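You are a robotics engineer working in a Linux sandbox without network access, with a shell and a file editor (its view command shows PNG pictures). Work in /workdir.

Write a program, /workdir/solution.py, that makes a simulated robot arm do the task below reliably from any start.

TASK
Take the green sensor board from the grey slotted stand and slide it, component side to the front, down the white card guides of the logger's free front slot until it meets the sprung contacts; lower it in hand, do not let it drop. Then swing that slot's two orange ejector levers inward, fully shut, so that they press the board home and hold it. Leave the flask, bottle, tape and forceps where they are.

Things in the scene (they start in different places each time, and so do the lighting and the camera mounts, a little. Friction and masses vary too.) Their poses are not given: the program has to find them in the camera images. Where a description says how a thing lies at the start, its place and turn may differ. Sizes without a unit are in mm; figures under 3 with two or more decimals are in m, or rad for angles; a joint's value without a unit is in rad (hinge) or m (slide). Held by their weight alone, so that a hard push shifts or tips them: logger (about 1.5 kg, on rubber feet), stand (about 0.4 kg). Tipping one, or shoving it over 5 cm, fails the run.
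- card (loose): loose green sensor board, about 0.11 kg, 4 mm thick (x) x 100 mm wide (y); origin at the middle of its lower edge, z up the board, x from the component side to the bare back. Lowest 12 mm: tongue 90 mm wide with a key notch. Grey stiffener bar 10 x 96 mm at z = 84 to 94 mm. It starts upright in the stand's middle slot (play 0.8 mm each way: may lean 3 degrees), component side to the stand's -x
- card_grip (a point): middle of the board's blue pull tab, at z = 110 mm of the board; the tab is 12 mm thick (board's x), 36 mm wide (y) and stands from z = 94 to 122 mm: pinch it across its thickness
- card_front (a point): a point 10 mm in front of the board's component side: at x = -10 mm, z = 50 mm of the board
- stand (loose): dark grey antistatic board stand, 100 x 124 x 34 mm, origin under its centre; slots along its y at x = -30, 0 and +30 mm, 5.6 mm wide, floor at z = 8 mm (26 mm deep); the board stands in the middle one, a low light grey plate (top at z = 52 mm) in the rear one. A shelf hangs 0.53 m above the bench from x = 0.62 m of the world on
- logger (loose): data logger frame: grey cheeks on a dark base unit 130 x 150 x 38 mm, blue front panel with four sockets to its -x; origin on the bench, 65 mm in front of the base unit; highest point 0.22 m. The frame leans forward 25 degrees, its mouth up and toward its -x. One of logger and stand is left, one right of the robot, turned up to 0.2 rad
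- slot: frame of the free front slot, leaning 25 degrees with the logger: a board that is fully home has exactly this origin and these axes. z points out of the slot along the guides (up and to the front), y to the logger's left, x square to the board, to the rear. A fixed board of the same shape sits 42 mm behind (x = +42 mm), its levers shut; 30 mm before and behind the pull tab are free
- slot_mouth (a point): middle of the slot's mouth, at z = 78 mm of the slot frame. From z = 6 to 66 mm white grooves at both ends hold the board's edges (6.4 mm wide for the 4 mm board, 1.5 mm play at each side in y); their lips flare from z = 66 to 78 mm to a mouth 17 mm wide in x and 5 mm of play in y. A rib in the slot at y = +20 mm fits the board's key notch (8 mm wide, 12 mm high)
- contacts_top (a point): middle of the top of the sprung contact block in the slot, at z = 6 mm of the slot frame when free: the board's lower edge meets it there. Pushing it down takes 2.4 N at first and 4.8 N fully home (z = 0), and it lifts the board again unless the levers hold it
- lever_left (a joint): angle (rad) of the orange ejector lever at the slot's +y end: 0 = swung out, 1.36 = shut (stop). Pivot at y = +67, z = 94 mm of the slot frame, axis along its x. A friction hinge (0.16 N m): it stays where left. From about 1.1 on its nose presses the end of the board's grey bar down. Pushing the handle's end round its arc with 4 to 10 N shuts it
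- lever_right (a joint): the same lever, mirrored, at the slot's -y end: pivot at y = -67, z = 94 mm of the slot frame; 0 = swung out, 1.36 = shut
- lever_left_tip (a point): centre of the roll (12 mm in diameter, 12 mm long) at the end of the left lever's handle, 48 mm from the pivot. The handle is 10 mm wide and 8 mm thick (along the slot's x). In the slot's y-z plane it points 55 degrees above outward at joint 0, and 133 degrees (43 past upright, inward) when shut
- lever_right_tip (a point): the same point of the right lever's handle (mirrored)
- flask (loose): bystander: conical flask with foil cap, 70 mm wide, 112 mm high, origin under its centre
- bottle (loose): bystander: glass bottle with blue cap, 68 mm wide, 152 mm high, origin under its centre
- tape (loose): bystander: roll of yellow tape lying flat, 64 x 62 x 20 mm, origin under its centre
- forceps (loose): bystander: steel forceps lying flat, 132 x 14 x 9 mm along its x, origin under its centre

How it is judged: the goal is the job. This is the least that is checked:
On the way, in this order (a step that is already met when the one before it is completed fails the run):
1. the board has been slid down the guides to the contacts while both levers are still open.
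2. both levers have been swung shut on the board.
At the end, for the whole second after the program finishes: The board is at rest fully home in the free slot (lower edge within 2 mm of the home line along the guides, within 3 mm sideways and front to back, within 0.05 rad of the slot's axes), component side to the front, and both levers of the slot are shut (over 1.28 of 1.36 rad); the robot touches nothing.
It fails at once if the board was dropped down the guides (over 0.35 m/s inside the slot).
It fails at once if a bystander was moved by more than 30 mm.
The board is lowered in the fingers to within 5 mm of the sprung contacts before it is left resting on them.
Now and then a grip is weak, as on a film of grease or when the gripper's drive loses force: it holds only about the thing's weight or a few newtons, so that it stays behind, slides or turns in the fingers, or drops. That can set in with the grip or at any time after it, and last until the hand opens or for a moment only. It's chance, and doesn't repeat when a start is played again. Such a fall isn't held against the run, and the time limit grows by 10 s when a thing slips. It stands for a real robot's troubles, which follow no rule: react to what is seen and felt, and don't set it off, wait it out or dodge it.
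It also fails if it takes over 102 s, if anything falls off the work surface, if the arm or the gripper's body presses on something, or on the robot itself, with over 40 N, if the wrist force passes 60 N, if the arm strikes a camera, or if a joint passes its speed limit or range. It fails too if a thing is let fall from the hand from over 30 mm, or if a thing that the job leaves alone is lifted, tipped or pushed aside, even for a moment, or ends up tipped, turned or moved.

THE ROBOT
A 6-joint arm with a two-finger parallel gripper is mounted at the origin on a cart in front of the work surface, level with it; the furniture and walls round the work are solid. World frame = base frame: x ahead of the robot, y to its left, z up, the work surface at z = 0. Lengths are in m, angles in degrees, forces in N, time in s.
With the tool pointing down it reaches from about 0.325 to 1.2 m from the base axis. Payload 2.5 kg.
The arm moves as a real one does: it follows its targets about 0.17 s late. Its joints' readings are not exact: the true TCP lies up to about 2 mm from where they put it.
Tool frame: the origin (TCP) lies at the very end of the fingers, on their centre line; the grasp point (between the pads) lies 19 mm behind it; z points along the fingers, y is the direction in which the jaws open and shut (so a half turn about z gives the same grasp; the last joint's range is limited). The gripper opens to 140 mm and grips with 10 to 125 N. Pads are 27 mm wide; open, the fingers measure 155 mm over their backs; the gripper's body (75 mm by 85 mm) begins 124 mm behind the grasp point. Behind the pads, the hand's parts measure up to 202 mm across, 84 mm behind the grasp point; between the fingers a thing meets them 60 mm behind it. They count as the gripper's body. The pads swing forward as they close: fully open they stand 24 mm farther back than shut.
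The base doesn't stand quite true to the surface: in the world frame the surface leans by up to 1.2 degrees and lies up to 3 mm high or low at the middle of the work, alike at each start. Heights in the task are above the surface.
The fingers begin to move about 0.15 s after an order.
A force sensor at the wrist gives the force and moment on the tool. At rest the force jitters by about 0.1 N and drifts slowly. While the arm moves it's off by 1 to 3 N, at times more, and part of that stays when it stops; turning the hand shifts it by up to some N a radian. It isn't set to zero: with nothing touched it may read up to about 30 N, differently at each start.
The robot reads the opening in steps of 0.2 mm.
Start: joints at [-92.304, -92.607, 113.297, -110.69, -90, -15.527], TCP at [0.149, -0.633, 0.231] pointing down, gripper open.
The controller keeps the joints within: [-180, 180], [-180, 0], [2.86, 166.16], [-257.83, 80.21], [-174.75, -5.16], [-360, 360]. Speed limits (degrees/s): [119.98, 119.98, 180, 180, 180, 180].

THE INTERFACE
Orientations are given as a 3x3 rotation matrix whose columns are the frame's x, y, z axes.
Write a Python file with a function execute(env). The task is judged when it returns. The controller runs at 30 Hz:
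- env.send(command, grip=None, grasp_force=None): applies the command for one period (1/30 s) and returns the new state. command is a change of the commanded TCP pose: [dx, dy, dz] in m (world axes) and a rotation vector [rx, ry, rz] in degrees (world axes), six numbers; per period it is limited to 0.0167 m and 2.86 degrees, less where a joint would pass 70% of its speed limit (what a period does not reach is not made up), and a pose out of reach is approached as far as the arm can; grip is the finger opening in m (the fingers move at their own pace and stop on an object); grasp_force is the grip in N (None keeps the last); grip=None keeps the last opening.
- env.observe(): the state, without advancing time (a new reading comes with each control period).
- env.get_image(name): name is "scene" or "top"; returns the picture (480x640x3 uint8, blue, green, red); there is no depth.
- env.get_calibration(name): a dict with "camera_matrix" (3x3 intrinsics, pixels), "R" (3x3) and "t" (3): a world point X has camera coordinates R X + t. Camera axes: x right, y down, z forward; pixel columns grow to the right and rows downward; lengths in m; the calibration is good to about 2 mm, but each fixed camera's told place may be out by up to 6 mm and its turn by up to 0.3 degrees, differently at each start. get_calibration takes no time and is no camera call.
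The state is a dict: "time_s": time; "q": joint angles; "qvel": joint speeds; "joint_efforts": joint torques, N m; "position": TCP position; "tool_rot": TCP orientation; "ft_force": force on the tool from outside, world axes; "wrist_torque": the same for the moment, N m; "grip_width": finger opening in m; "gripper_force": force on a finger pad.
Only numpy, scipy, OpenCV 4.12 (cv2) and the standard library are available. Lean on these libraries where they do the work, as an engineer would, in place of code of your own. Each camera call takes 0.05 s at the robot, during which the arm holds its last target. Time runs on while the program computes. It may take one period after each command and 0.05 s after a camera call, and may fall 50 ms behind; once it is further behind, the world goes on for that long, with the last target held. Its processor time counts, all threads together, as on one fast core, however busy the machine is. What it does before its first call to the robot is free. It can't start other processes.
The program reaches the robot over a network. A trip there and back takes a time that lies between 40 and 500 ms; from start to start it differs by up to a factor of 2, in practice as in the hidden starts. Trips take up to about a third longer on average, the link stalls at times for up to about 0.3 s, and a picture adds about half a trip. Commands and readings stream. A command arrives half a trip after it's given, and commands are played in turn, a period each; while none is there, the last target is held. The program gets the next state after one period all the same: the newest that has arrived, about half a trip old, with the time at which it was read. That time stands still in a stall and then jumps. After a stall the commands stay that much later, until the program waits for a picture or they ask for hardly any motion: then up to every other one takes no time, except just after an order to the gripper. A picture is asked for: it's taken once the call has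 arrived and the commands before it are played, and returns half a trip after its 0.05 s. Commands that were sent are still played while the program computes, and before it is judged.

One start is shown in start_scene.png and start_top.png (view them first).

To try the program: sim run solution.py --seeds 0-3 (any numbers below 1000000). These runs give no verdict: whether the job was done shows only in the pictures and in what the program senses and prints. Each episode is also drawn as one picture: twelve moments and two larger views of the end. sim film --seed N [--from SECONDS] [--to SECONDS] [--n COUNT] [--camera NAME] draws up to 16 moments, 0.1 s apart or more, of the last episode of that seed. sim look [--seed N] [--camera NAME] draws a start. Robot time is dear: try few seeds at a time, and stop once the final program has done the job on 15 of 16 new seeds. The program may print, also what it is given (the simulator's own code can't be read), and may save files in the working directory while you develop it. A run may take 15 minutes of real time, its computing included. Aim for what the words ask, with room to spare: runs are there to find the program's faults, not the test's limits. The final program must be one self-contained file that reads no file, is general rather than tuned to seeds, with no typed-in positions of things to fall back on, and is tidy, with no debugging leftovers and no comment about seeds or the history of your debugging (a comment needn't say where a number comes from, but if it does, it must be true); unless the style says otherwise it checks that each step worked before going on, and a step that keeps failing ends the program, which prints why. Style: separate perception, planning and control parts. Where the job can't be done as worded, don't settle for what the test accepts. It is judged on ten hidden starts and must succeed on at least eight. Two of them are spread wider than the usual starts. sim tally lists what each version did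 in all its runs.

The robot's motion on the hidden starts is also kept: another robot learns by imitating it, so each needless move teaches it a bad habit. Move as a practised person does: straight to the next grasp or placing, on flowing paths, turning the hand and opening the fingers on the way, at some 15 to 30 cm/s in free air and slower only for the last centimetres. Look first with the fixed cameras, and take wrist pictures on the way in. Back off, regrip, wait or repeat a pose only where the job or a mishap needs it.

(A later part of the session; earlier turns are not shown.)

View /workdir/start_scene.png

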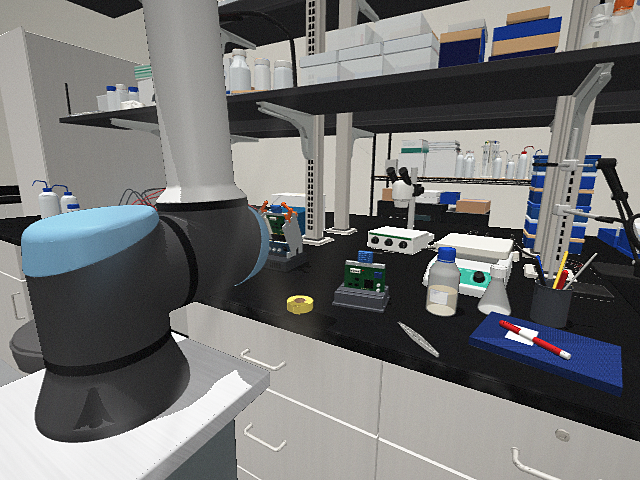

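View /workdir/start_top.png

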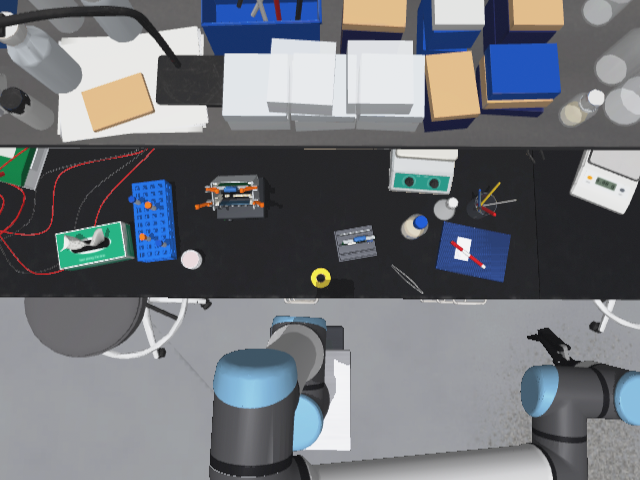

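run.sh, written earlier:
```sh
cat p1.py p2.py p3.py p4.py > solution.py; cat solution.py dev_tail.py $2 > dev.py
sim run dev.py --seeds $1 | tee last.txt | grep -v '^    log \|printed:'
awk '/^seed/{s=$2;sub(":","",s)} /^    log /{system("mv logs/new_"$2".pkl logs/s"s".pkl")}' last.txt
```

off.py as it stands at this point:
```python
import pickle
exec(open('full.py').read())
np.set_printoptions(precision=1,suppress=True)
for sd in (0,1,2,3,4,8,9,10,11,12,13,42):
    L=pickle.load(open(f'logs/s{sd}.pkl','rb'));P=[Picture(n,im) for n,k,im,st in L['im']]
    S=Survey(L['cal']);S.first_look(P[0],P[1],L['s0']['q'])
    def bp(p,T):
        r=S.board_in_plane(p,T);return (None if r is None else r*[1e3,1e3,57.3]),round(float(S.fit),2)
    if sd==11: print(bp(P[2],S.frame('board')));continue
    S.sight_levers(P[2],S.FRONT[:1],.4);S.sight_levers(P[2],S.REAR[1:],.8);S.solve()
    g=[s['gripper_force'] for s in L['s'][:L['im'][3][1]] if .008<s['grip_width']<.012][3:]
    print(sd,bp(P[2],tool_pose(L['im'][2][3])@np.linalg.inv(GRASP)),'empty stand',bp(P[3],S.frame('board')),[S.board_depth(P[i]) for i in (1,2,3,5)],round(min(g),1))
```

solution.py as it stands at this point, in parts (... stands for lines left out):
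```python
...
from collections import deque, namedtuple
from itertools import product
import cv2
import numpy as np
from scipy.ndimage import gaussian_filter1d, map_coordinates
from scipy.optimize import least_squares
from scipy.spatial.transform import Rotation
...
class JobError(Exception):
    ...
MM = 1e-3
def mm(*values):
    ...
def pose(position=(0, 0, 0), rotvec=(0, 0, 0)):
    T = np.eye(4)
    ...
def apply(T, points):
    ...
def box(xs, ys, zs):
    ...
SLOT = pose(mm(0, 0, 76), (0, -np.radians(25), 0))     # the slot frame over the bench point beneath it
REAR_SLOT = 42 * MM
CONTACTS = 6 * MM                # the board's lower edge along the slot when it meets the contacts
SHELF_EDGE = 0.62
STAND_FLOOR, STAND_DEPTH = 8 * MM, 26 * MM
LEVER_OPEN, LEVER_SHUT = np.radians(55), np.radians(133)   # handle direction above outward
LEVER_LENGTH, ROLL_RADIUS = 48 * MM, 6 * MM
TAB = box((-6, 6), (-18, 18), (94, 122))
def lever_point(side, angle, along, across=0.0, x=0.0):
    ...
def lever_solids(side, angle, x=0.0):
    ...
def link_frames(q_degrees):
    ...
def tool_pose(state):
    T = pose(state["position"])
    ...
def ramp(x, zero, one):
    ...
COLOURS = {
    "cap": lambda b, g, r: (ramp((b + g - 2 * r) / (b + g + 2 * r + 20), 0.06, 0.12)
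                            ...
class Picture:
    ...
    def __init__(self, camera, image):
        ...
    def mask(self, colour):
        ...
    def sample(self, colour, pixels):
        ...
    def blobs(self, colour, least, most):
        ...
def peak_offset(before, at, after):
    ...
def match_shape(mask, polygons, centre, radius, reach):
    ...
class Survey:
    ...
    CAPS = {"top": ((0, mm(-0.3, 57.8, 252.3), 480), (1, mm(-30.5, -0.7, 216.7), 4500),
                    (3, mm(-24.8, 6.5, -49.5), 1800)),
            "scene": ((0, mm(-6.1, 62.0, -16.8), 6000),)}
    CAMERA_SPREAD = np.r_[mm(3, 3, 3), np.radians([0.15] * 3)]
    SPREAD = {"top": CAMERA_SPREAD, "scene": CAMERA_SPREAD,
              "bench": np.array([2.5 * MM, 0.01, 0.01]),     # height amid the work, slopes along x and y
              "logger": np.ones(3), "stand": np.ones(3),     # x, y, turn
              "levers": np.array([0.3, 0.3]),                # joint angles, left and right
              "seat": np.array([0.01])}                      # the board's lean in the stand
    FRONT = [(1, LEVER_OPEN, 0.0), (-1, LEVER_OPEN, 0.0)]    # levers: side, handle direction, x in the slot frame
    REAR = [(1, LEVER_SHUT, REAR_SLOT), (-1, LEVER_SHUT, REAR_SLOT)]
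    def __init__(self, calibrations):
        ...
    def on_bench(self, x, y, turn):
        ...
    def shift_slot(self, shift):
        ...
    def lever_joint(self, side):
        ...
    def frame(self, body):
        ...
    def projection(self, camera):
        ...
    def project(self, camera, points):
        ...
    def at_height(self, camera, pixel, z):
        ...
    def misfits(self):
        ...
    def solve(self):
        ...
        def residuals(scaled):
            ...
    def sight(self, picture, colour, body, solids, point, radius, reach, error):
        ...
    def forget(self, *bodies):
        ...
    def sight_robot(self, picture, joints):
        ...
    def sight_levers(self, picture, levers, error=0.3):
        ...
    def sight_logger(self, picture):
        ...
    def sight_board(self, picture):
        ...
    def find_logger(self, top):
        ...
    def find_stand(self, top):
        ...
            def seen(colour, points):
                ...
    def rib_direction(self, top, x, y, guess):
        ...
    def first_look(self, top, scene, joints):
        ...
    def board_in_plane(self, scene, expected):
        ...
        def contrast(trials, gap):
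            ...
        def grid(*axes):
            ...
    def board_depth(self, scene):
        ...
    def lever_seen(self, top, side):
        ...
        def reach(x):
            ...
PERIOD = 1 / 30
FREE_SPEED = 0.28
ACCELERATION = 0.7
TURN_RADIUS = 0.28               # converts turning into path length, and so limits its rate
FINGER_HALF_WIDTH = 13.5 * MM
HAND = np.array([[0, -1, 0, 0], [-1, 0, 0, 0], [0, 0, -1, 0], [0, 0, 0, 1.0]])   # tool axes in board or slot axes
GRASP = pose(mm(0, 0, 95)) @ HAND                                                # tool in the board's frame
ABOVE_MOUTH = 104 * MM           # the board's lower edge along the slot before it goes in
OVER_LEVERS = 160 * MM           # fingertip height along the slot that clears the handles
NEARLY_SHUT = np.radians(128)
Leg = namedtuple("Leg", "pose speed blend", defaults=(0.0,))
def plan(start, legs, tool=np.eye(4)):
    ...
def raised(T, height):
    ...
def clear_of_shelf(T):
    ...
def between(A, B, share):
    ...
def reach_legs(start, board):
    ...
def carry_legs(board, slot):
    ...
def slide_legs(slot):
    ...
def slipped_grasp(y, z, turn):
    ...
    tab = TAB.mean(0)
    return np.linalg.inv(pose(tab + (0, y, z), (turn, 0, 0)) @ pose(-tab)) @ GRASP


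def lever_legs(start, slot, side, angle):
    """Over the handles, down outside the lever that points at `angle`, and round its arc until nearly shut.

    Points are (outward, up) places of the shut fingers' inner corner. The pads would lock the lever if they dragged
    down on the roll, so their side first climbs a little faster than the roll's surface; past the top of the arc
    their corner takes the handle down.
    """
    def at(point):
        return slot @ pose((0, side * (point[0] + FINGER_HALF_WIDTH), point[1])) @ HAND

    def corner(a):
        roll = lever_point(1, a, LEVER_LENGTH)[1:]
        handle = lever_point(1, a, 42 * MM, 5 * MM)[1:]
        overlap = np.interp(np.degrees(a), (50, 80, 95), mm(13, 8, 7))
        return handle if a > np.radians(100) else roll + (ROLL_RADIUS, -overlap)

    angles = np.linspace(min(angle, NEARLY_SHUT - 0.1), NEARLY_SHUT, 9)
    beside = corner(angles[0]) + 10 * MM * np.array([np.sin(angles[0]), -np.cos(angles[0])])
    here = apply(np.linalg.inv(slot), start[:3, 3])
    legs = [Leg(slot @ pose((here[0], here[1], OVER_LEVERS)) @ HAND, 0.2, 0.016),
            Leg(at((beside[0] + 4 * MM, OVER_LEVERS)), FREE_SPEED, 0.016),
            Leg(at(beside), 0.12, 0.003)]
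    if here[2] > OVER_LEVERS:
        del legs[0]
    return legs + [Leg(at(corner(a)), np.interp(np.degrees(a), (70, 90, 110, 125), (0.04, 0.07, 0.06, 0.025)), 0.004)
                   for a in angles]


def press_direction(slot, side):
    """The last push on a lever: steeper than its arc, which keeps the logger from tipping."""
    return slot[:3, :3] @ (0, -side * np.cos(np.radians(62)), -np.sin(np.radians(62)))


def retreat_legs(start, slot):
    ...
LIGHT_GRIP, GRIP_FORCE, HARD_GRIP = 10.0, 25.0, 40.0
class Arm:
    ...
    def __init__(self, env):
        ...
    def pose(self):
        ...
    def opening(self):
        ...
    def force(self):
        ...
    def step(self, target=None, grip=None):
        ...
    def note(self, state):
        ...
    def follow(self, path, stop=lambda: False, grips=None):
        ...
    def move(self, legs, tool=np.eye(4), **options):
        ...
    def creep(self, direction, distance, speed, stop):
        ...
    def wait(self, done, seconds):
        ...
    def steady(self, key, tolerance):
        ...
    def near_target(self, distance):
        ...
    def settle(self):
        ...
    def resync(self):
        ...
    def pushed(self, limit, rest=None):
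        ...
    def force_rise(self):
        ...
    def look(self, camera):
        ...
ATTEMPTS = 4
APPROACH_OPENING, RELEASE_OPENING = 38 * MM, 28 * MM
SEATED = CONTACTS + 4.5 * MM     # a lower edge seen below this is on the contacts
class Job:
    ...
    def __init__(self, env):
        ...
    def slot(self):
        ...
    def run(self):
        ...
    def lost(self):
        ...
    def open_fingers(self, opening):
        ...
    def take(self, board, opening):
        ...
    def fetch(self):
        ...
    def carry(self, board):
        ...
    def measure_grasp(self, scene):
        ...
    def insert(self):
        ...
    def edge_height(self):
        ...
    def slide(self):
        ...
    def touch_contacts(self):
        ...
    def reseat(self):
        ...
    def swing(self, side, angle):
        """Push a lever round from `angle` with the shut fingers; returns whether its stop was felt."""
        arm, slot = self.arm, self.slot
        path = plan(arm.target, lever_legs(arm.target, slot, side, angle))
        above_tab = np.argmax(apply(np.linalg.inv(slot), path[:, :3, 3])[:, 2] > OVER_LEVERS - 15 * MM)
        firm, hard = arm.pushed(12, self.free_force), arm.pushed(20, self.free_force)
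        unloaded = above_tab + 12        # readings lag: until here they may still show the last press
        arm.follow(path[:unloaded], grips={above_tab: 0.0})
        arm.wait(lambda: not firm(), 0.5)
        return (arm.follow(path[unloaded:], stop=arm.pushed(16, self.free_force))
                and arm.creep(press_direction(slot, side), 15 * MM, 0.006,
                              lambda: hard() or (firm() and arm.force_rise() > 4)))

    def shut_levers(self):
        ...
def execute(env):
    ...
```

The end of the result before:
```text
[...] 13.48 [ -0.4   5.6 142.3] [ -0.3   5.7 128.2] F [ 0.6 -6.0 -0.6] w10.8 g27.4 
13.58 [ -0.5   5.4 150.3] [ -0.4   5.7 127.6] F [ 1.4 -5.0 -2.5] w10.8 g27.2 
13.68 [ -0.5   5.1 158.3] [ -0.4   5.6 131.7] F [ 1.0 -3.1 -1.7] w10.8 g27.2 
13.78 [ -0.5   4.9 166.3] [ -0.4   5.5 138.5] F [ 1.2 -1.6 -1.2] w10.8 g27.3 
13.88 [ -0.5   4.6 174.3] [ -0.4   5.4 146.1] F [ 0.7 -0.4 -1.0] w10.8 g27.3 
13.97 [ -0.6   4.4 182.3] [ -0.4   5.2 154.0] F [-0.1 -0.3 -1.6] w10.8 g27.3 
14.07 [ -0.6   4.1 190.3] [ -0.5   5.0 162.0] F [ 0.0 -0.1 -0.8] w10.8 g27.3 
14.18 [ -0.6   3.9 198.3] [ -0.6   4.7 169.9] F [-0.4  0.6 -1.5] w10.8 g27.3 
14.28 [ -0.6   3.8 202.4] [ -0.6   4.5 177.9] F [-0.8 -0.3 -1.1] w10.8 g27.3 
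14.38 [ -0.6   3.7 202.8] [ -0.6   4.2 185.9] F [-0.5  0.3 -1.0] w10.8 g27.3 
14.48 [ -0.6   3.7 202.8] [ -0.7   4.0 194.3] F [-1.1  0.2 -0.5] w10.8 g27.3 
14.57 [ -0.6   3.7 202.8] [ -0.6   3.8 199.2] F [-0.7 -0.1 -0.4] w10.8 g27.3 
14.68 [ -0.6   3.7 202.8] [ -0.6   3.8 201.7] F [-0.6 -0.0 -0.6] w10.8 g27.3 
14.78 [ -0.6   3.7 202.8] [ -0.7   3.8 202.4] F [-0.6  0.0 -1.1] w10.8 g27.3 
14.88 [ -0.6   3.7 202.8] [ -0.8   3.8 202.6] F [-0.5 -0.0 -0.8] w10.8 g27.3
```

```bash
cd /workdir; cat > tip.py <<'E'
import pickle,sys
exec(open('solution.py').read())
for sd in sys.argv[1:]:
    L=pickle.load(open(f'logs/s{sd}.pkl','rb'))
    S=Survey(L['cal']);S.first_look(Picture('top',L['im'][0][2]),Picture('scene',L['im'][1][2]),L['s0']['q'])
    I=np.linalg.inv(S.on_bench(*S.values['logger']));J=np.linalg.inv(S.frame('slot'))
    ss=[s for s in L['s'] if s['grip_width']<.002];f0=np.median([s['ft_force'] for s in ss if apply(J,s['position'])[2]>.148],0)
    p=apply(I,[s['position'] for s in ss]);q=apply(J,[s['position'] for s in ss]);F=(np.array([s['ft_force'] for s in ss])-f0)@I[:3,:3].T
    for side in (1,-1):
        M=side*F[:,1]*p[:,2]-F[:,2]*(side*p[:,1]-.0135+.062);o=[]
        for y in range(112,52,-5):
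            k=(q[:,2]<.14)&(abs(side*p[:,1]*1e3-y)<2.5)
            o.append(f"{np.median(M[k]):5.2f}/{np.linalg.norm(F[k],axis=1).max():<3.0f}" if k.any() else '    -    ')
        print(sd,f'{side:2d}',round(55+57.3*S.lever_joint(side)),*o)
E
python3 tip.py 0 1 2 9 13
python3 - <<'E'
s=open('p3.py').read()
s=s.replace('42 * MM, 5 * MM','38 * MM, 5 * MM').replace('(50, 80, 95), mm(13, 8, 7)','(50, 68), mm(11, 9)')
s=s.replace('np.array([np.sin(angles[0]), -np.cos(angles[0])])','np.array([np.sin(angles[0] - 0.1), -np.cos(angles[0] - 0.1)])')
s=s.replace('np.radians(62)','np.radians(52)')
a=s.index('    Points are (outward');b=s.index('    """\n    def at')
s=s[:a]+'''    Points are (outward, up) places of the shut fingers' inner corner. Dragging down on the roll would lock a lever
    that is far out, and dragging up would rock the logger: so the fingers' side first climbs with the roll's surface,
    then falls behind it. Past the top of the arc their corner takes the handle down.
'''+s[b:]
open('p3.py','w').write(s)
E
sed -i 's/arm.pushed(16, self.free_force))/hard)/; s/arm.pushed(20, self.free_force)/arm.pushed(22, self.free_force)/' p4.py
bash run.sh 0-1; bash run.sh 17-18; python3 tip.py 0 1 17 18
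```

```text
0  1 68  0.05/2    0.13/4    0.90/5    0.80/5    0.65/7    0.63/7    0.73/5    0.85/4    0.70/4    0.65/5    0.55/6   -0.55/30 
0 -1 56  0.87/4    0.98/4    0.94/4    0.92/4    0.93/5    1.06/6    1.08/6    0.86/4    0.82/4    0.86/4    0.94/5   -0.02/27 
1  1 59  0.21/4    0.84/5    0.80/4    0.64/4    0.52/6    0.46/6    0.90/5    0.99/5    0.90/5    0.74/4    0.56/6   -0.73/38 
1 -1 61  0.06/4    0.87/4    0.96/5    0.89/4    0.92/4    1.07/5    0.85/4    0.86/5    0.99/5    1.00/5    0.99/5    0.25/32 
2  1 62  0.17/1    0.96/4    1.03/4    0.88/5    0.71/6    0.55/6    0.78/5    0.83/4    0.75/4    0.67/5    0.41/6   -0.53/28 
2 -1 65  0.10/1    0.55/4    0.88/5    1.04/5    0.94/4    0.95/4    0.87/4    0.90/5    0.91/5    0.87/4    0.90/5    0.48/34 
9  1 64  0.07/1   -0.09/4    0.78/4    0.89/6    0.61/8    0.40/7    0.58/5    0.87/4    0.83/4    0.84/5    0.74/5   -0.56/31 
9 -1 66  0.22/1    0.61/4    1.12/5    1.08/5    1.03/5    1.06/5    1.07/5    0.96/5    1.04/5    0.96/5    0.99/5    0.95/26 
13  1 59  0.13/1    0.91/4    0.94/4    0.89/5    0.61/7    0.54/7    0.63/5    0.56/4    0.56/4    0.39/4    0.23/5   -0.60/19 
13 -1 62  0.18/5    0.98/5    0.93/4    0.90/4    0.84/4    1.02/4    1.03/5    0.92/4    1.02/5    0.98/5    0.93/5    0.94/31 
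seed 0: ran (22.37 s, 0.2 s of it while the program computed)
  peaks (forces smoothed over 0.04 s; joint_speed as a share of its limit): {'wrist_N': 24.0, 'joint_speed': 0.48}
    inhand [-3.4  2.7 -1.3] 0.79
    touch True [-0.1 -0.   4.7] 0.006 [ 0.5 -0.5  0.1]
    lever 1 True 134.0
    lever -1 True 131.0
    The board is in the slot and both levers are shut.
seed 1: ran (23.39 s, 0.19 s of it while the program computed)
  peaks (forces smoothed over 0.04 s; joint_speed as a share of its limit): {'wrist_N': 28.64, 'joint_speed': 0.35}
    inhand [ 0.4 -2.   0.3] 0.85
    touch True [ 0.2 -0.   3.5] 0.006 [ 2.2 -0.4  0.3]
    lever 1 True 133.5
    lever -1 True 133.0
    The board is in the slot and both levers are shut.
seed 0 drawn, picture: /workdir/pics/film_62_0.png
seed 1 drawn, picture: /workdir/pics/film_62_1.png
2 run
seed 17: ran (23.86 s, 0.19 s of it while the program computed)
  peaks (forces smoothed over 0.04 s; joint_speed as a share of its limit): {'wrist_N': 29.79, 'joint_speed': 0.44}
    inhand [-2.3  0.3  0.3] 0.64
    touch True [ 0.  -0.   3.7] 0.006 [-0.1  0.1  1. ]
    lever 1 True 134.0
    lever -1 True 128.5
    The board is in the slot and both levers are shut.
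seed 18: ran (23.07 s, 0.18 s of it while the program computed)
  peaks (forces smoothed over 0.04 s; joint_speed as a share of its limit): {'wrist_N': 25.75, 'joint_speed': 0.31}
    inhand [-2. -2.  0.] 0.8
    touch True [ 0.5 -0.1  3.1] 0.0055 [ 2.4 -0.1  0.7]
    lever 1 True 134.0
    lever -1 True 130.5
    The board is in the slot and both levers are shut.
seed 17 drawn, picture: /workdir/pics/film_64_17.png
seed 18 drawn, picture: /workdir/pics/film_64_18.png
2 run
0  1 68  0.29/2    0.14/4    0.73/9    0.64/9    0.54/8    0.56/6    0.47/6    0.32/8    0.18/7   -0.02/8   -0.30/9   -0.64/25 
0 -1 56  0.91/4    0.93/5    0.72/7    0.55/7    0.52/7    0.37/6    0.26/5    0.12/7   -0.01/7    0.13/6   -0.13/7   -0.62/23 
1  1 59 -0.01/4    0.70/9    0.46/15   0.62/13   0.48/9    0.32/7    0.26/6    0.13/7   -0.26/8   -0.33/8   -0.54/10  -0.93/30 
1 -1 61  0.12/4    0.84/5    0.80/7    0.62/10   0.36/8    0.34/7    0.33/7    0.17/8    0.09/7    0.07/6    0.02/8   -0.86/24 
17  1 63  0.06/1    0.95/6    0.81/12   0.55/10   0.43/8    0.37/7    0.36/6    0.09/8   -0.17/8   -0.37/9   -0.62/10  -0.99/30 
17 -1 61  0.15/1    0.90/5    0.83/9    0.63/11   0.57/8    0.52/7    0.38/6    0.27/7    0.05/7    0.10/6    0.05/7   -0.73/29 
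18  1 63 -0.02/1    0.41/5    0.62/14   0.42/12   0.44/9    0.40/8    0.28/6    0.18/8   -0.08/8   -0.26/8   -0.57/10  -0.96/26 
18 -1 64  0.21/4    0.87/5    0.92/7    0.64/9    0.62/7    0.36/6    0.40/6    0.47/6    0.40/5    0.73/5    0.74/7   -0.25/20
```

```bash
cd /workdir; sed -i 's/(50, 68), mm(11, 9)/(50, 74), mm(12, 9)/' p3.py; python3 - <<'E'
exec(open('full.py').read())
F=link_frames([-92.304,-92.607,113.297,-110.69,-90,-15.527]);s=open('p2.py').read()
f=lambda v:'mm(%.1f, %.1f, %.1f)'%tuple(v*1e3)
for caps in Survey.CAPS.values():
    for l,c,a in caps:
        assert f(c) in s; s=s.replace(f(c),f(c+F[l][:3,:3].T@mm(.8,-1,0)))
open('p2.py','w').write(s)
E
bash run.sh 18-20; python3 tip.py 18 19 20; awk 'length>120{print FILENAME": "FNR}' solution.py; python3 -m pyflakes solution.py 2>&1|head; sed -n '125,330p' solution.py
```

```text
seed 18: ran (22.77 s, 0.16 s of it while the program computed)
  peaks (forces smoothed over 0.04 s; joint_speed as a share of its limit): {'wrist_N': 27.02, 'joint_speed': 0.31}
    inhand [-1.7 -2.  -0.3] 0.81
    touch True [ 0.2 -0.1  3.6] 0.006 [1.2 0.5 0.3]
    lever 1 True 134.0
    lever -1 True 130.5
    The board is in the slot and both levers are shut.
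seed 19: ran (25.17 s, 0.12 s of it while the program computed)
  peaks (forces smoothed over 0.04 s; joint_speed as a share of its limit): {'wrist_N': 28.56, 'joint_speed': 0.41}
    inhand [-0.4 -3.7 -0.3] 0.86
    touch True [ 0.2 -0.1  1.9] 0.0045000000000000005 [0.8 0.2 1. ]
    lever 1 True 131.0
    lever -1 True 134.5
    The board is in the slot and both levers are shut.
seed 20: ran (23.84 s, 0.2 s of it while the program computed)
  peaks (forces smoothed over 0.04 s; joint_speed as a share of its limit): {'wrist_N': 27.8, 'joint_speed': 0.48}
    inhand [-4.7  0.3 -1.3] 0.64
    touch True [-0.   0.   3.1] 0.0055 [ 0.2 -0.5  0.4]
    lever 1 True 132.0
    lever -1 True 132.0
    The board is in the slot and both levers are shut.
seed 18 drawn, picture: /workdir/pics/film_67_18.png
seed 19 drawn, picture: /workdir/pics/film_67_19.png
seed 20 drawn, picture: /workdir/pics/film_67_20.png
3 run
18  1 63  0.11/1    0.29/3    0.60/10   0.39/11   0.32/9    0.14/7    0.12/6    0.07/9   -0.23/8   -0.30/9   -0.61/11  -1.04/28 
18 -1 64  0.16/1    0.88/4    1.01/5    0.93/6    0.57/8    0.46/7    0.62/7    0.39/8    0.33/7    0.32/5    0.37/9   -0.78/22 
19  1 54  0.84/5    0.88/6    0.95/10   0.74/10   0.62/8    0.52/7    0.28/6    0.15/7   -0.04/7   -0.06/8   -0.10/9   -0.63/29 
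19 -1 62  0.11/4    0.99/4    0.92/4    0.53/7    0.50/7    0.44/5    0.36/7    0.32/7    0.18/7    0.31/6    0.28/11  -0.92/23 
20  1 59  0.81/4    0.93/5    0.84/4    0.93/7    0.57/7    0.53/6    0.50/5    0.24/6    0.34/6    0.40/6    0.43/9   -0.78/28 
20 -1 55  0.92/4    0.87/5    0.88/9    0.65/11   0.42/9    0.26/6    0.31/6    0.40/7   -0.08/7   -0.12/7   -0.35/7   -0.62/29 
solution.py: 223
        """Centres of the patches of a colour whose convex area is within bounds."""
        solid = cv2.medianBlur((self.mask(colour) > 0.5).astype(np.uint8), 3)
        outlines = cv2.findContours(solid, cv2.RETR_EXTERNAL, cv2.CHAIN_APPROX_SIMPLE)[0]
        moments = [cv2.moments(cv2.convexHull(outline)) for outline in outlines]
        return [np.array([m["m10"], m["m01"]]) / m["m00"] for m in moments if least <= m["m00"] <= most]


def peak_offset(before, at, after):
    """Vertex of the parabola through three equally spaced samples."""
    bend = before - 2 * at + after
    return 0.5 * (before - after) / bend if abs(bend) > 1e-12 else 0.0


def match_shape(mask, polygons, centre, radius, reach):
    """Pixel at which `centre` lies when the polygons around it are slid onto the mask, or None."""
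    zoom = 4
    corner = np.asarray(centre) - radius - 0.5
    template = np.zeros(((2 * radius + 1) * zoom,) * 2, np.uint8)
    for polygon in polygons:
        points = np.round(((polygon - corner) * zoom - 0.5) * 16).astype(np.int32)
        cv2.fillConvexPoly(template, cv2.convexHull(points), 1, shift=4)
    template = cv2.GaussianBlur(template.astype(np.float32), (0, 0), 0.6 * zoom)
    size = 2 * (radius + reach) + 1
    patch = cv2.getRectSubPix(mask, (size, size), tuple(map(float, centre)))
    cost = cv2.matchTemplate(cv2.resize(patch, None, fx=zoom, fy=zoom), template, cv2.TM_SQDIFF)
    least, _, (col, row), _ = cv2.minMaxLoc(cost)
    if least > 0.5 * np.sum(template ** 2) or not (0 < min(col, row) and max(col, row) < len(cost) - 1):
        return None
    found = np.array([col + peak_offset(*cost[row, col - 1:col + 2]), row + peak_offset(*cost[row - 1:row + 2, col])])
    return centre + found / zoom - reach


class Survey:
    """Joint estimate of the cameras' errors, the bench, the logger and the board from all sightings."""

    # The arm's blue joint caps tie the cameras to the robot: link, centre of the visible part, area in pixels.
    CAPS = {"top": ((0, mm(-1.3, 57.8, 253.1), 480), (1, mm(-30.5, -1.7, 217.5), 4500),
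                    (3, mm(-24.8, 7.3, -48.5), 1800)),
            "scene": ((0, mm(-7.1, 62.0, -16.0), 6000),)}
    CAMERA_SPREAD = np.r_[mm(3, 3, 3), np.radians([0.15] * 3)]
    SPREAD = {"top": CAMERA_SPREAD, "scene": CAMERA_SPREAD,
              "bench": np.array([2.5 * MM, 0.01, 0.01]),     # height amid the work, slopes along x and y
              "logger": np.ones(3), "stand": np.ones(3),     # x, y, turn
              "levers": np.array([0.3, 0.3]),                # joint angles, left and right
              "seat": np.array([0.01])}                      # the board's lean in the stand
    FRONT = [(1, LEVER_OPEN, 0.0), (-1, LEVER_OPEN, 0.0)]    # levers: side, handle direction, x in the slot frame
    REAR = [(1, LEVER_SHUT, REAR_SLOT), (-1, LEVER_SHUT, REAR_SLOT)]

    def __init__(self, calibrations):
        self.calibrations = calibrations
        self.values = {name: np.zeros(len(spread)) for name, spread in self.SPREAD.items()}
        self.work_centre = np.zeros(2)
        self.sightings = []          # (camera, body, point of the body, pixel, pixel error)
        self.stand_turn = 0.0
        self.slot_shift = np.zeros(3)

    def on_bench(self, x, y, turn):
        height, slope_x, slope_y = self.values["bench"]
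        z = height + slope_x * (x - self.work_centre[0]) + slope_y * (y - self.work_centre[1])
        return pose((x, y, z), (slope_y, -slope_x, 0)) @ pose(rotvec=(0, 0, turn))

    def shift_slot(self, shift):
        """Correct the slot's place along its x and y by what was felt."""
        self.slot_shift[:2] += shift

    def lever_joint(self, side):
        return self.values["levers"][int(side < 0)]

    def frame(self, body):
        """World pose of "slot", a front lever (+1, -1), "board" (as it sits in the stand) or "world"."""
        if body in (1, -1):
            pivot, joint = lever_point(body, 0, 0), self.lever_joint(body)
            return self.frame("slot") @ pose(pivot, (body * joint, 0, 0)) @ pose(-pivot)
        if body == "slot":
            return self.on_bench(*self.values["logger"]) @ SLOT @ pose(self.slot_shift)
        if body == "board":
            return self.on_bench(*self.values["stand"]) @ pose((0, 0, STAND_FLOOR), (0, self.values["seat"][0], 0))
        return np.eye(4)

    def projection(self, camera):
        told, error = self.calibrations[camera], self.values[camera]
        extrinsic = pose(told["t"])
        extrinsic[:3, :3] = told["R"]
        return told["camera_matrix"] @ (pose(error[:3], error[3:]) @ extrinsic)[:3]

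    def project(self, camera, points):
        rays = apply(self.projection(camera), points)
        return rays[..., :2] / rays[..., 2:]

    def at_height(self, camera, pixel, z):
        P = self.projection(camera)
        x, y, w = np.linalg.solve(np.c_[P[:, :2], P[:, 2] * z + P[:, 3]], [*pixel, 1.0])
        return np.array([x / w, y / w, z])

    def misfits(self):
        """Distance of each sighting from its prediction, in units of its error."""
        frames = {body: self.frame(body) for body in {s[1] for s in self.sightings}}
        cameras = {camera: self.projection(camera) for camera in self.calibrations}
        rays = np.array([cameras[camera] @ (frames[body] @ (*point, 1.0)) for camera, body, point, *_ in self.sightings])
        return (rays[:, :2] / rays[:, 2:] - [s[3] for s in self.sightings]) / [[s[4]] for s in self.sightings]

    def solve(self):
        spread = np.concatenate(list(self.SPREAD.values()))
        cuts = np.cumsum([len(s) for s in self.SPREAD.values()])[:-1]

        def residuals(scaled):
            self.values = dict(zip(self.SPREAD, np.split(scaled * spread, cuts)))
            misfit = self.misfits().ravel()
            robust = misfit / (1 + (misfit / 2) ** 2) ** 0.3
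            return np.r_[robust, scaled, (self.values["stand"][2] - self.stand_turn) / 0.007]

        start = np.concatenate(list(self.values.values())) / spread
        residuals(least_squares(residuals, start, x_scale="jac", ftol=1e-3, max_nfev=6).x)

    def sight(self, picture, colour, body, solids, point, radius, reach, error):
        """Look for the part of a body around `point` and note where it shows."""
        T = self.frame(body)
        polygons = [self.project(picture.camera, apply(T, solid)) for solid in solids]
        centre = self.project(picture.camera, apply(T, point))
        pixel = match_shape(picture.mask(colour), polygons, centre, radius, reach)
        if pixel is not None:
            self.sightings.append((picture.camera, body, point, pixel, error))
        return pixel is not None

    def forget(self, *bodies):
        self.sightings = [s for s in self.sightings if s[1] not in bodies]

    def sight_robot(self, picture, joints):
        """Sight the joint caps of the arm in its start posture."""
        links = link_frames(joints)
        for link, centre, area in self.CAPS[picture.camera]:
            point = apply(links[link], centre)
            for pixel in picture.blobs("cap", 0.6 * area, 1.6 * area):
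                if np.linalg.norm(pixel - self.project(picture.camera, point)) < 12:
                    error = 0.4 if picture.camera == "top" else 1.0
                    self.sightings.append((picture.camera, "world", point, pixel, error))

    def sight_levers(self, picture, levers, error=0.3):
        """Sight the tips of the given levers; returns how many were found."""
        world = [apply(self.frame("slot" if x else side), solid)
                 for side, angle, x in self.FRONT + self.REAR for solid in lever_solids(side, angle, x)]
        found = 0
        for side, angle, x in levers:
            body = "slot" if x else side
            to_body = np.linalg.inv(self.frame(body))
            found += self.sight(picture, "orange", body, [apply(to_body, solid) for solid in world],
                                lever_point(side, angle, LEVER_LENGTH, x=x), 5, 5, error)
        return found

    def sight_logger(self, picture):
        """Sight the lever tips and the fixed board's tab; returns how many were found."""
        # From the scene camera the right front lever merges with the one behind it.
        front = self.FRONT if picture.camera == "top" else self.FRONT[:1]
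        tab = TAB + (REAR_SLOT, 0, 0)
        return (self.sight_levers(picture, front + self.REAR)
                + self.sight(picture, "blue", "slot", [tab], tab.mean(0), 9, 5, 0.6))

    def sight_board(self, picture):
        """Sight the board in the stand; returns how many of its features were found."""
        found = self.sight(picture, "blue", "board", [TAB], TAB.mean(0), 10, 5, 0.3)
        if picture.camera == "scene" and found:
            face = box((-2,), (-50, 50), (26, 84))
            found += self.sight(picture, "green", "board", [face], mm(-2, 50, 84), 5, 5, 0.5)
        return found

    def find_logger(self, top):
        """Place the logger at the blue tab that has four orange levers around it."""
        tab = apply(SLOT, TAB.mean(0) + (REAR_SLOT, 0, 0))
        handles = apply(SLOT, [lever_point(side, angle, along, x=x)
                               for side, angle, x in self.FRONT + self.REAR for along in mm(20, 30, 40, 48)])
        turns = np.radians(np.arange(-60, 61, 1.5))
        rotations = Rotation.from_rotvec(turns[:, None] * (0, 0, 1)).as_matrix()
        best = (0.0,)
        for pixel in top.blobs("blue", 20, 200):
            origins = self.at_height("top", pixel, tab[2]) - rotations @ tab
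            points = origins[:, None] + handles @ rotations.transpose(0, 2, 1)
            scores = gaussian_filter1d(top.sample("orange", self.project("top", points)).mean(1), 1)
            k = scores.argmax()
            best = max(best, (scores[k], *origins[k, :2], turns[k]))
        self.forget("slot", 1, -1)
        if best[0] > 0.4:
            self.values["logger"] = np.array(best[1:])
            if self.sight_logger(top) >= 3:
                return
        raise JobError("the logger with its open levers is not in the top picture")

    def find_stand(self, top):
        """Place the stand at the blue tab that crosses a bright bar; its ribs give its turn."""
        logger = self.frame("slot")[:2, 3]
        turns = np.radians(np.arange(-75, 76, 3.0))
        rotations = Rotation.from_rotvec(turns[:, None] * (0, 0, 1)).as_matrix().transpose(0, 2, 1)
        bar = box((0,), (-42, -36, -30, 30, 36, 42), (-14,))
        beside = box((-14, 14), (-10, 0, 10), (0,))
        best = (0.0,)
        for pixel in top.blobs("blue", 20, 160):
            tab = self.at_height("top", pixel, STAND_FLOOR + TAB.mean(0)[2])
            if not 0.11 < np.linalg.norm(tab[:2] - logger) < 0.7 or tab[0] > SHELF_EDGE + 0.05:
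                continue

            def seen(colour, points):
                return top.sample(colour, self.project("top", tab + points @ rotations)).mean(1)

            scores = (seen("light", bar) * (1 - seen("blue", bar)) * (1 - seen("blue", beside))
                      * seen("blue", box((0,), (-14, -7, 0, 7, 14), (0,))))
            k = scores.argmax()
            best = max(best, (scores[k], *tab[:2], turns[k]))
```

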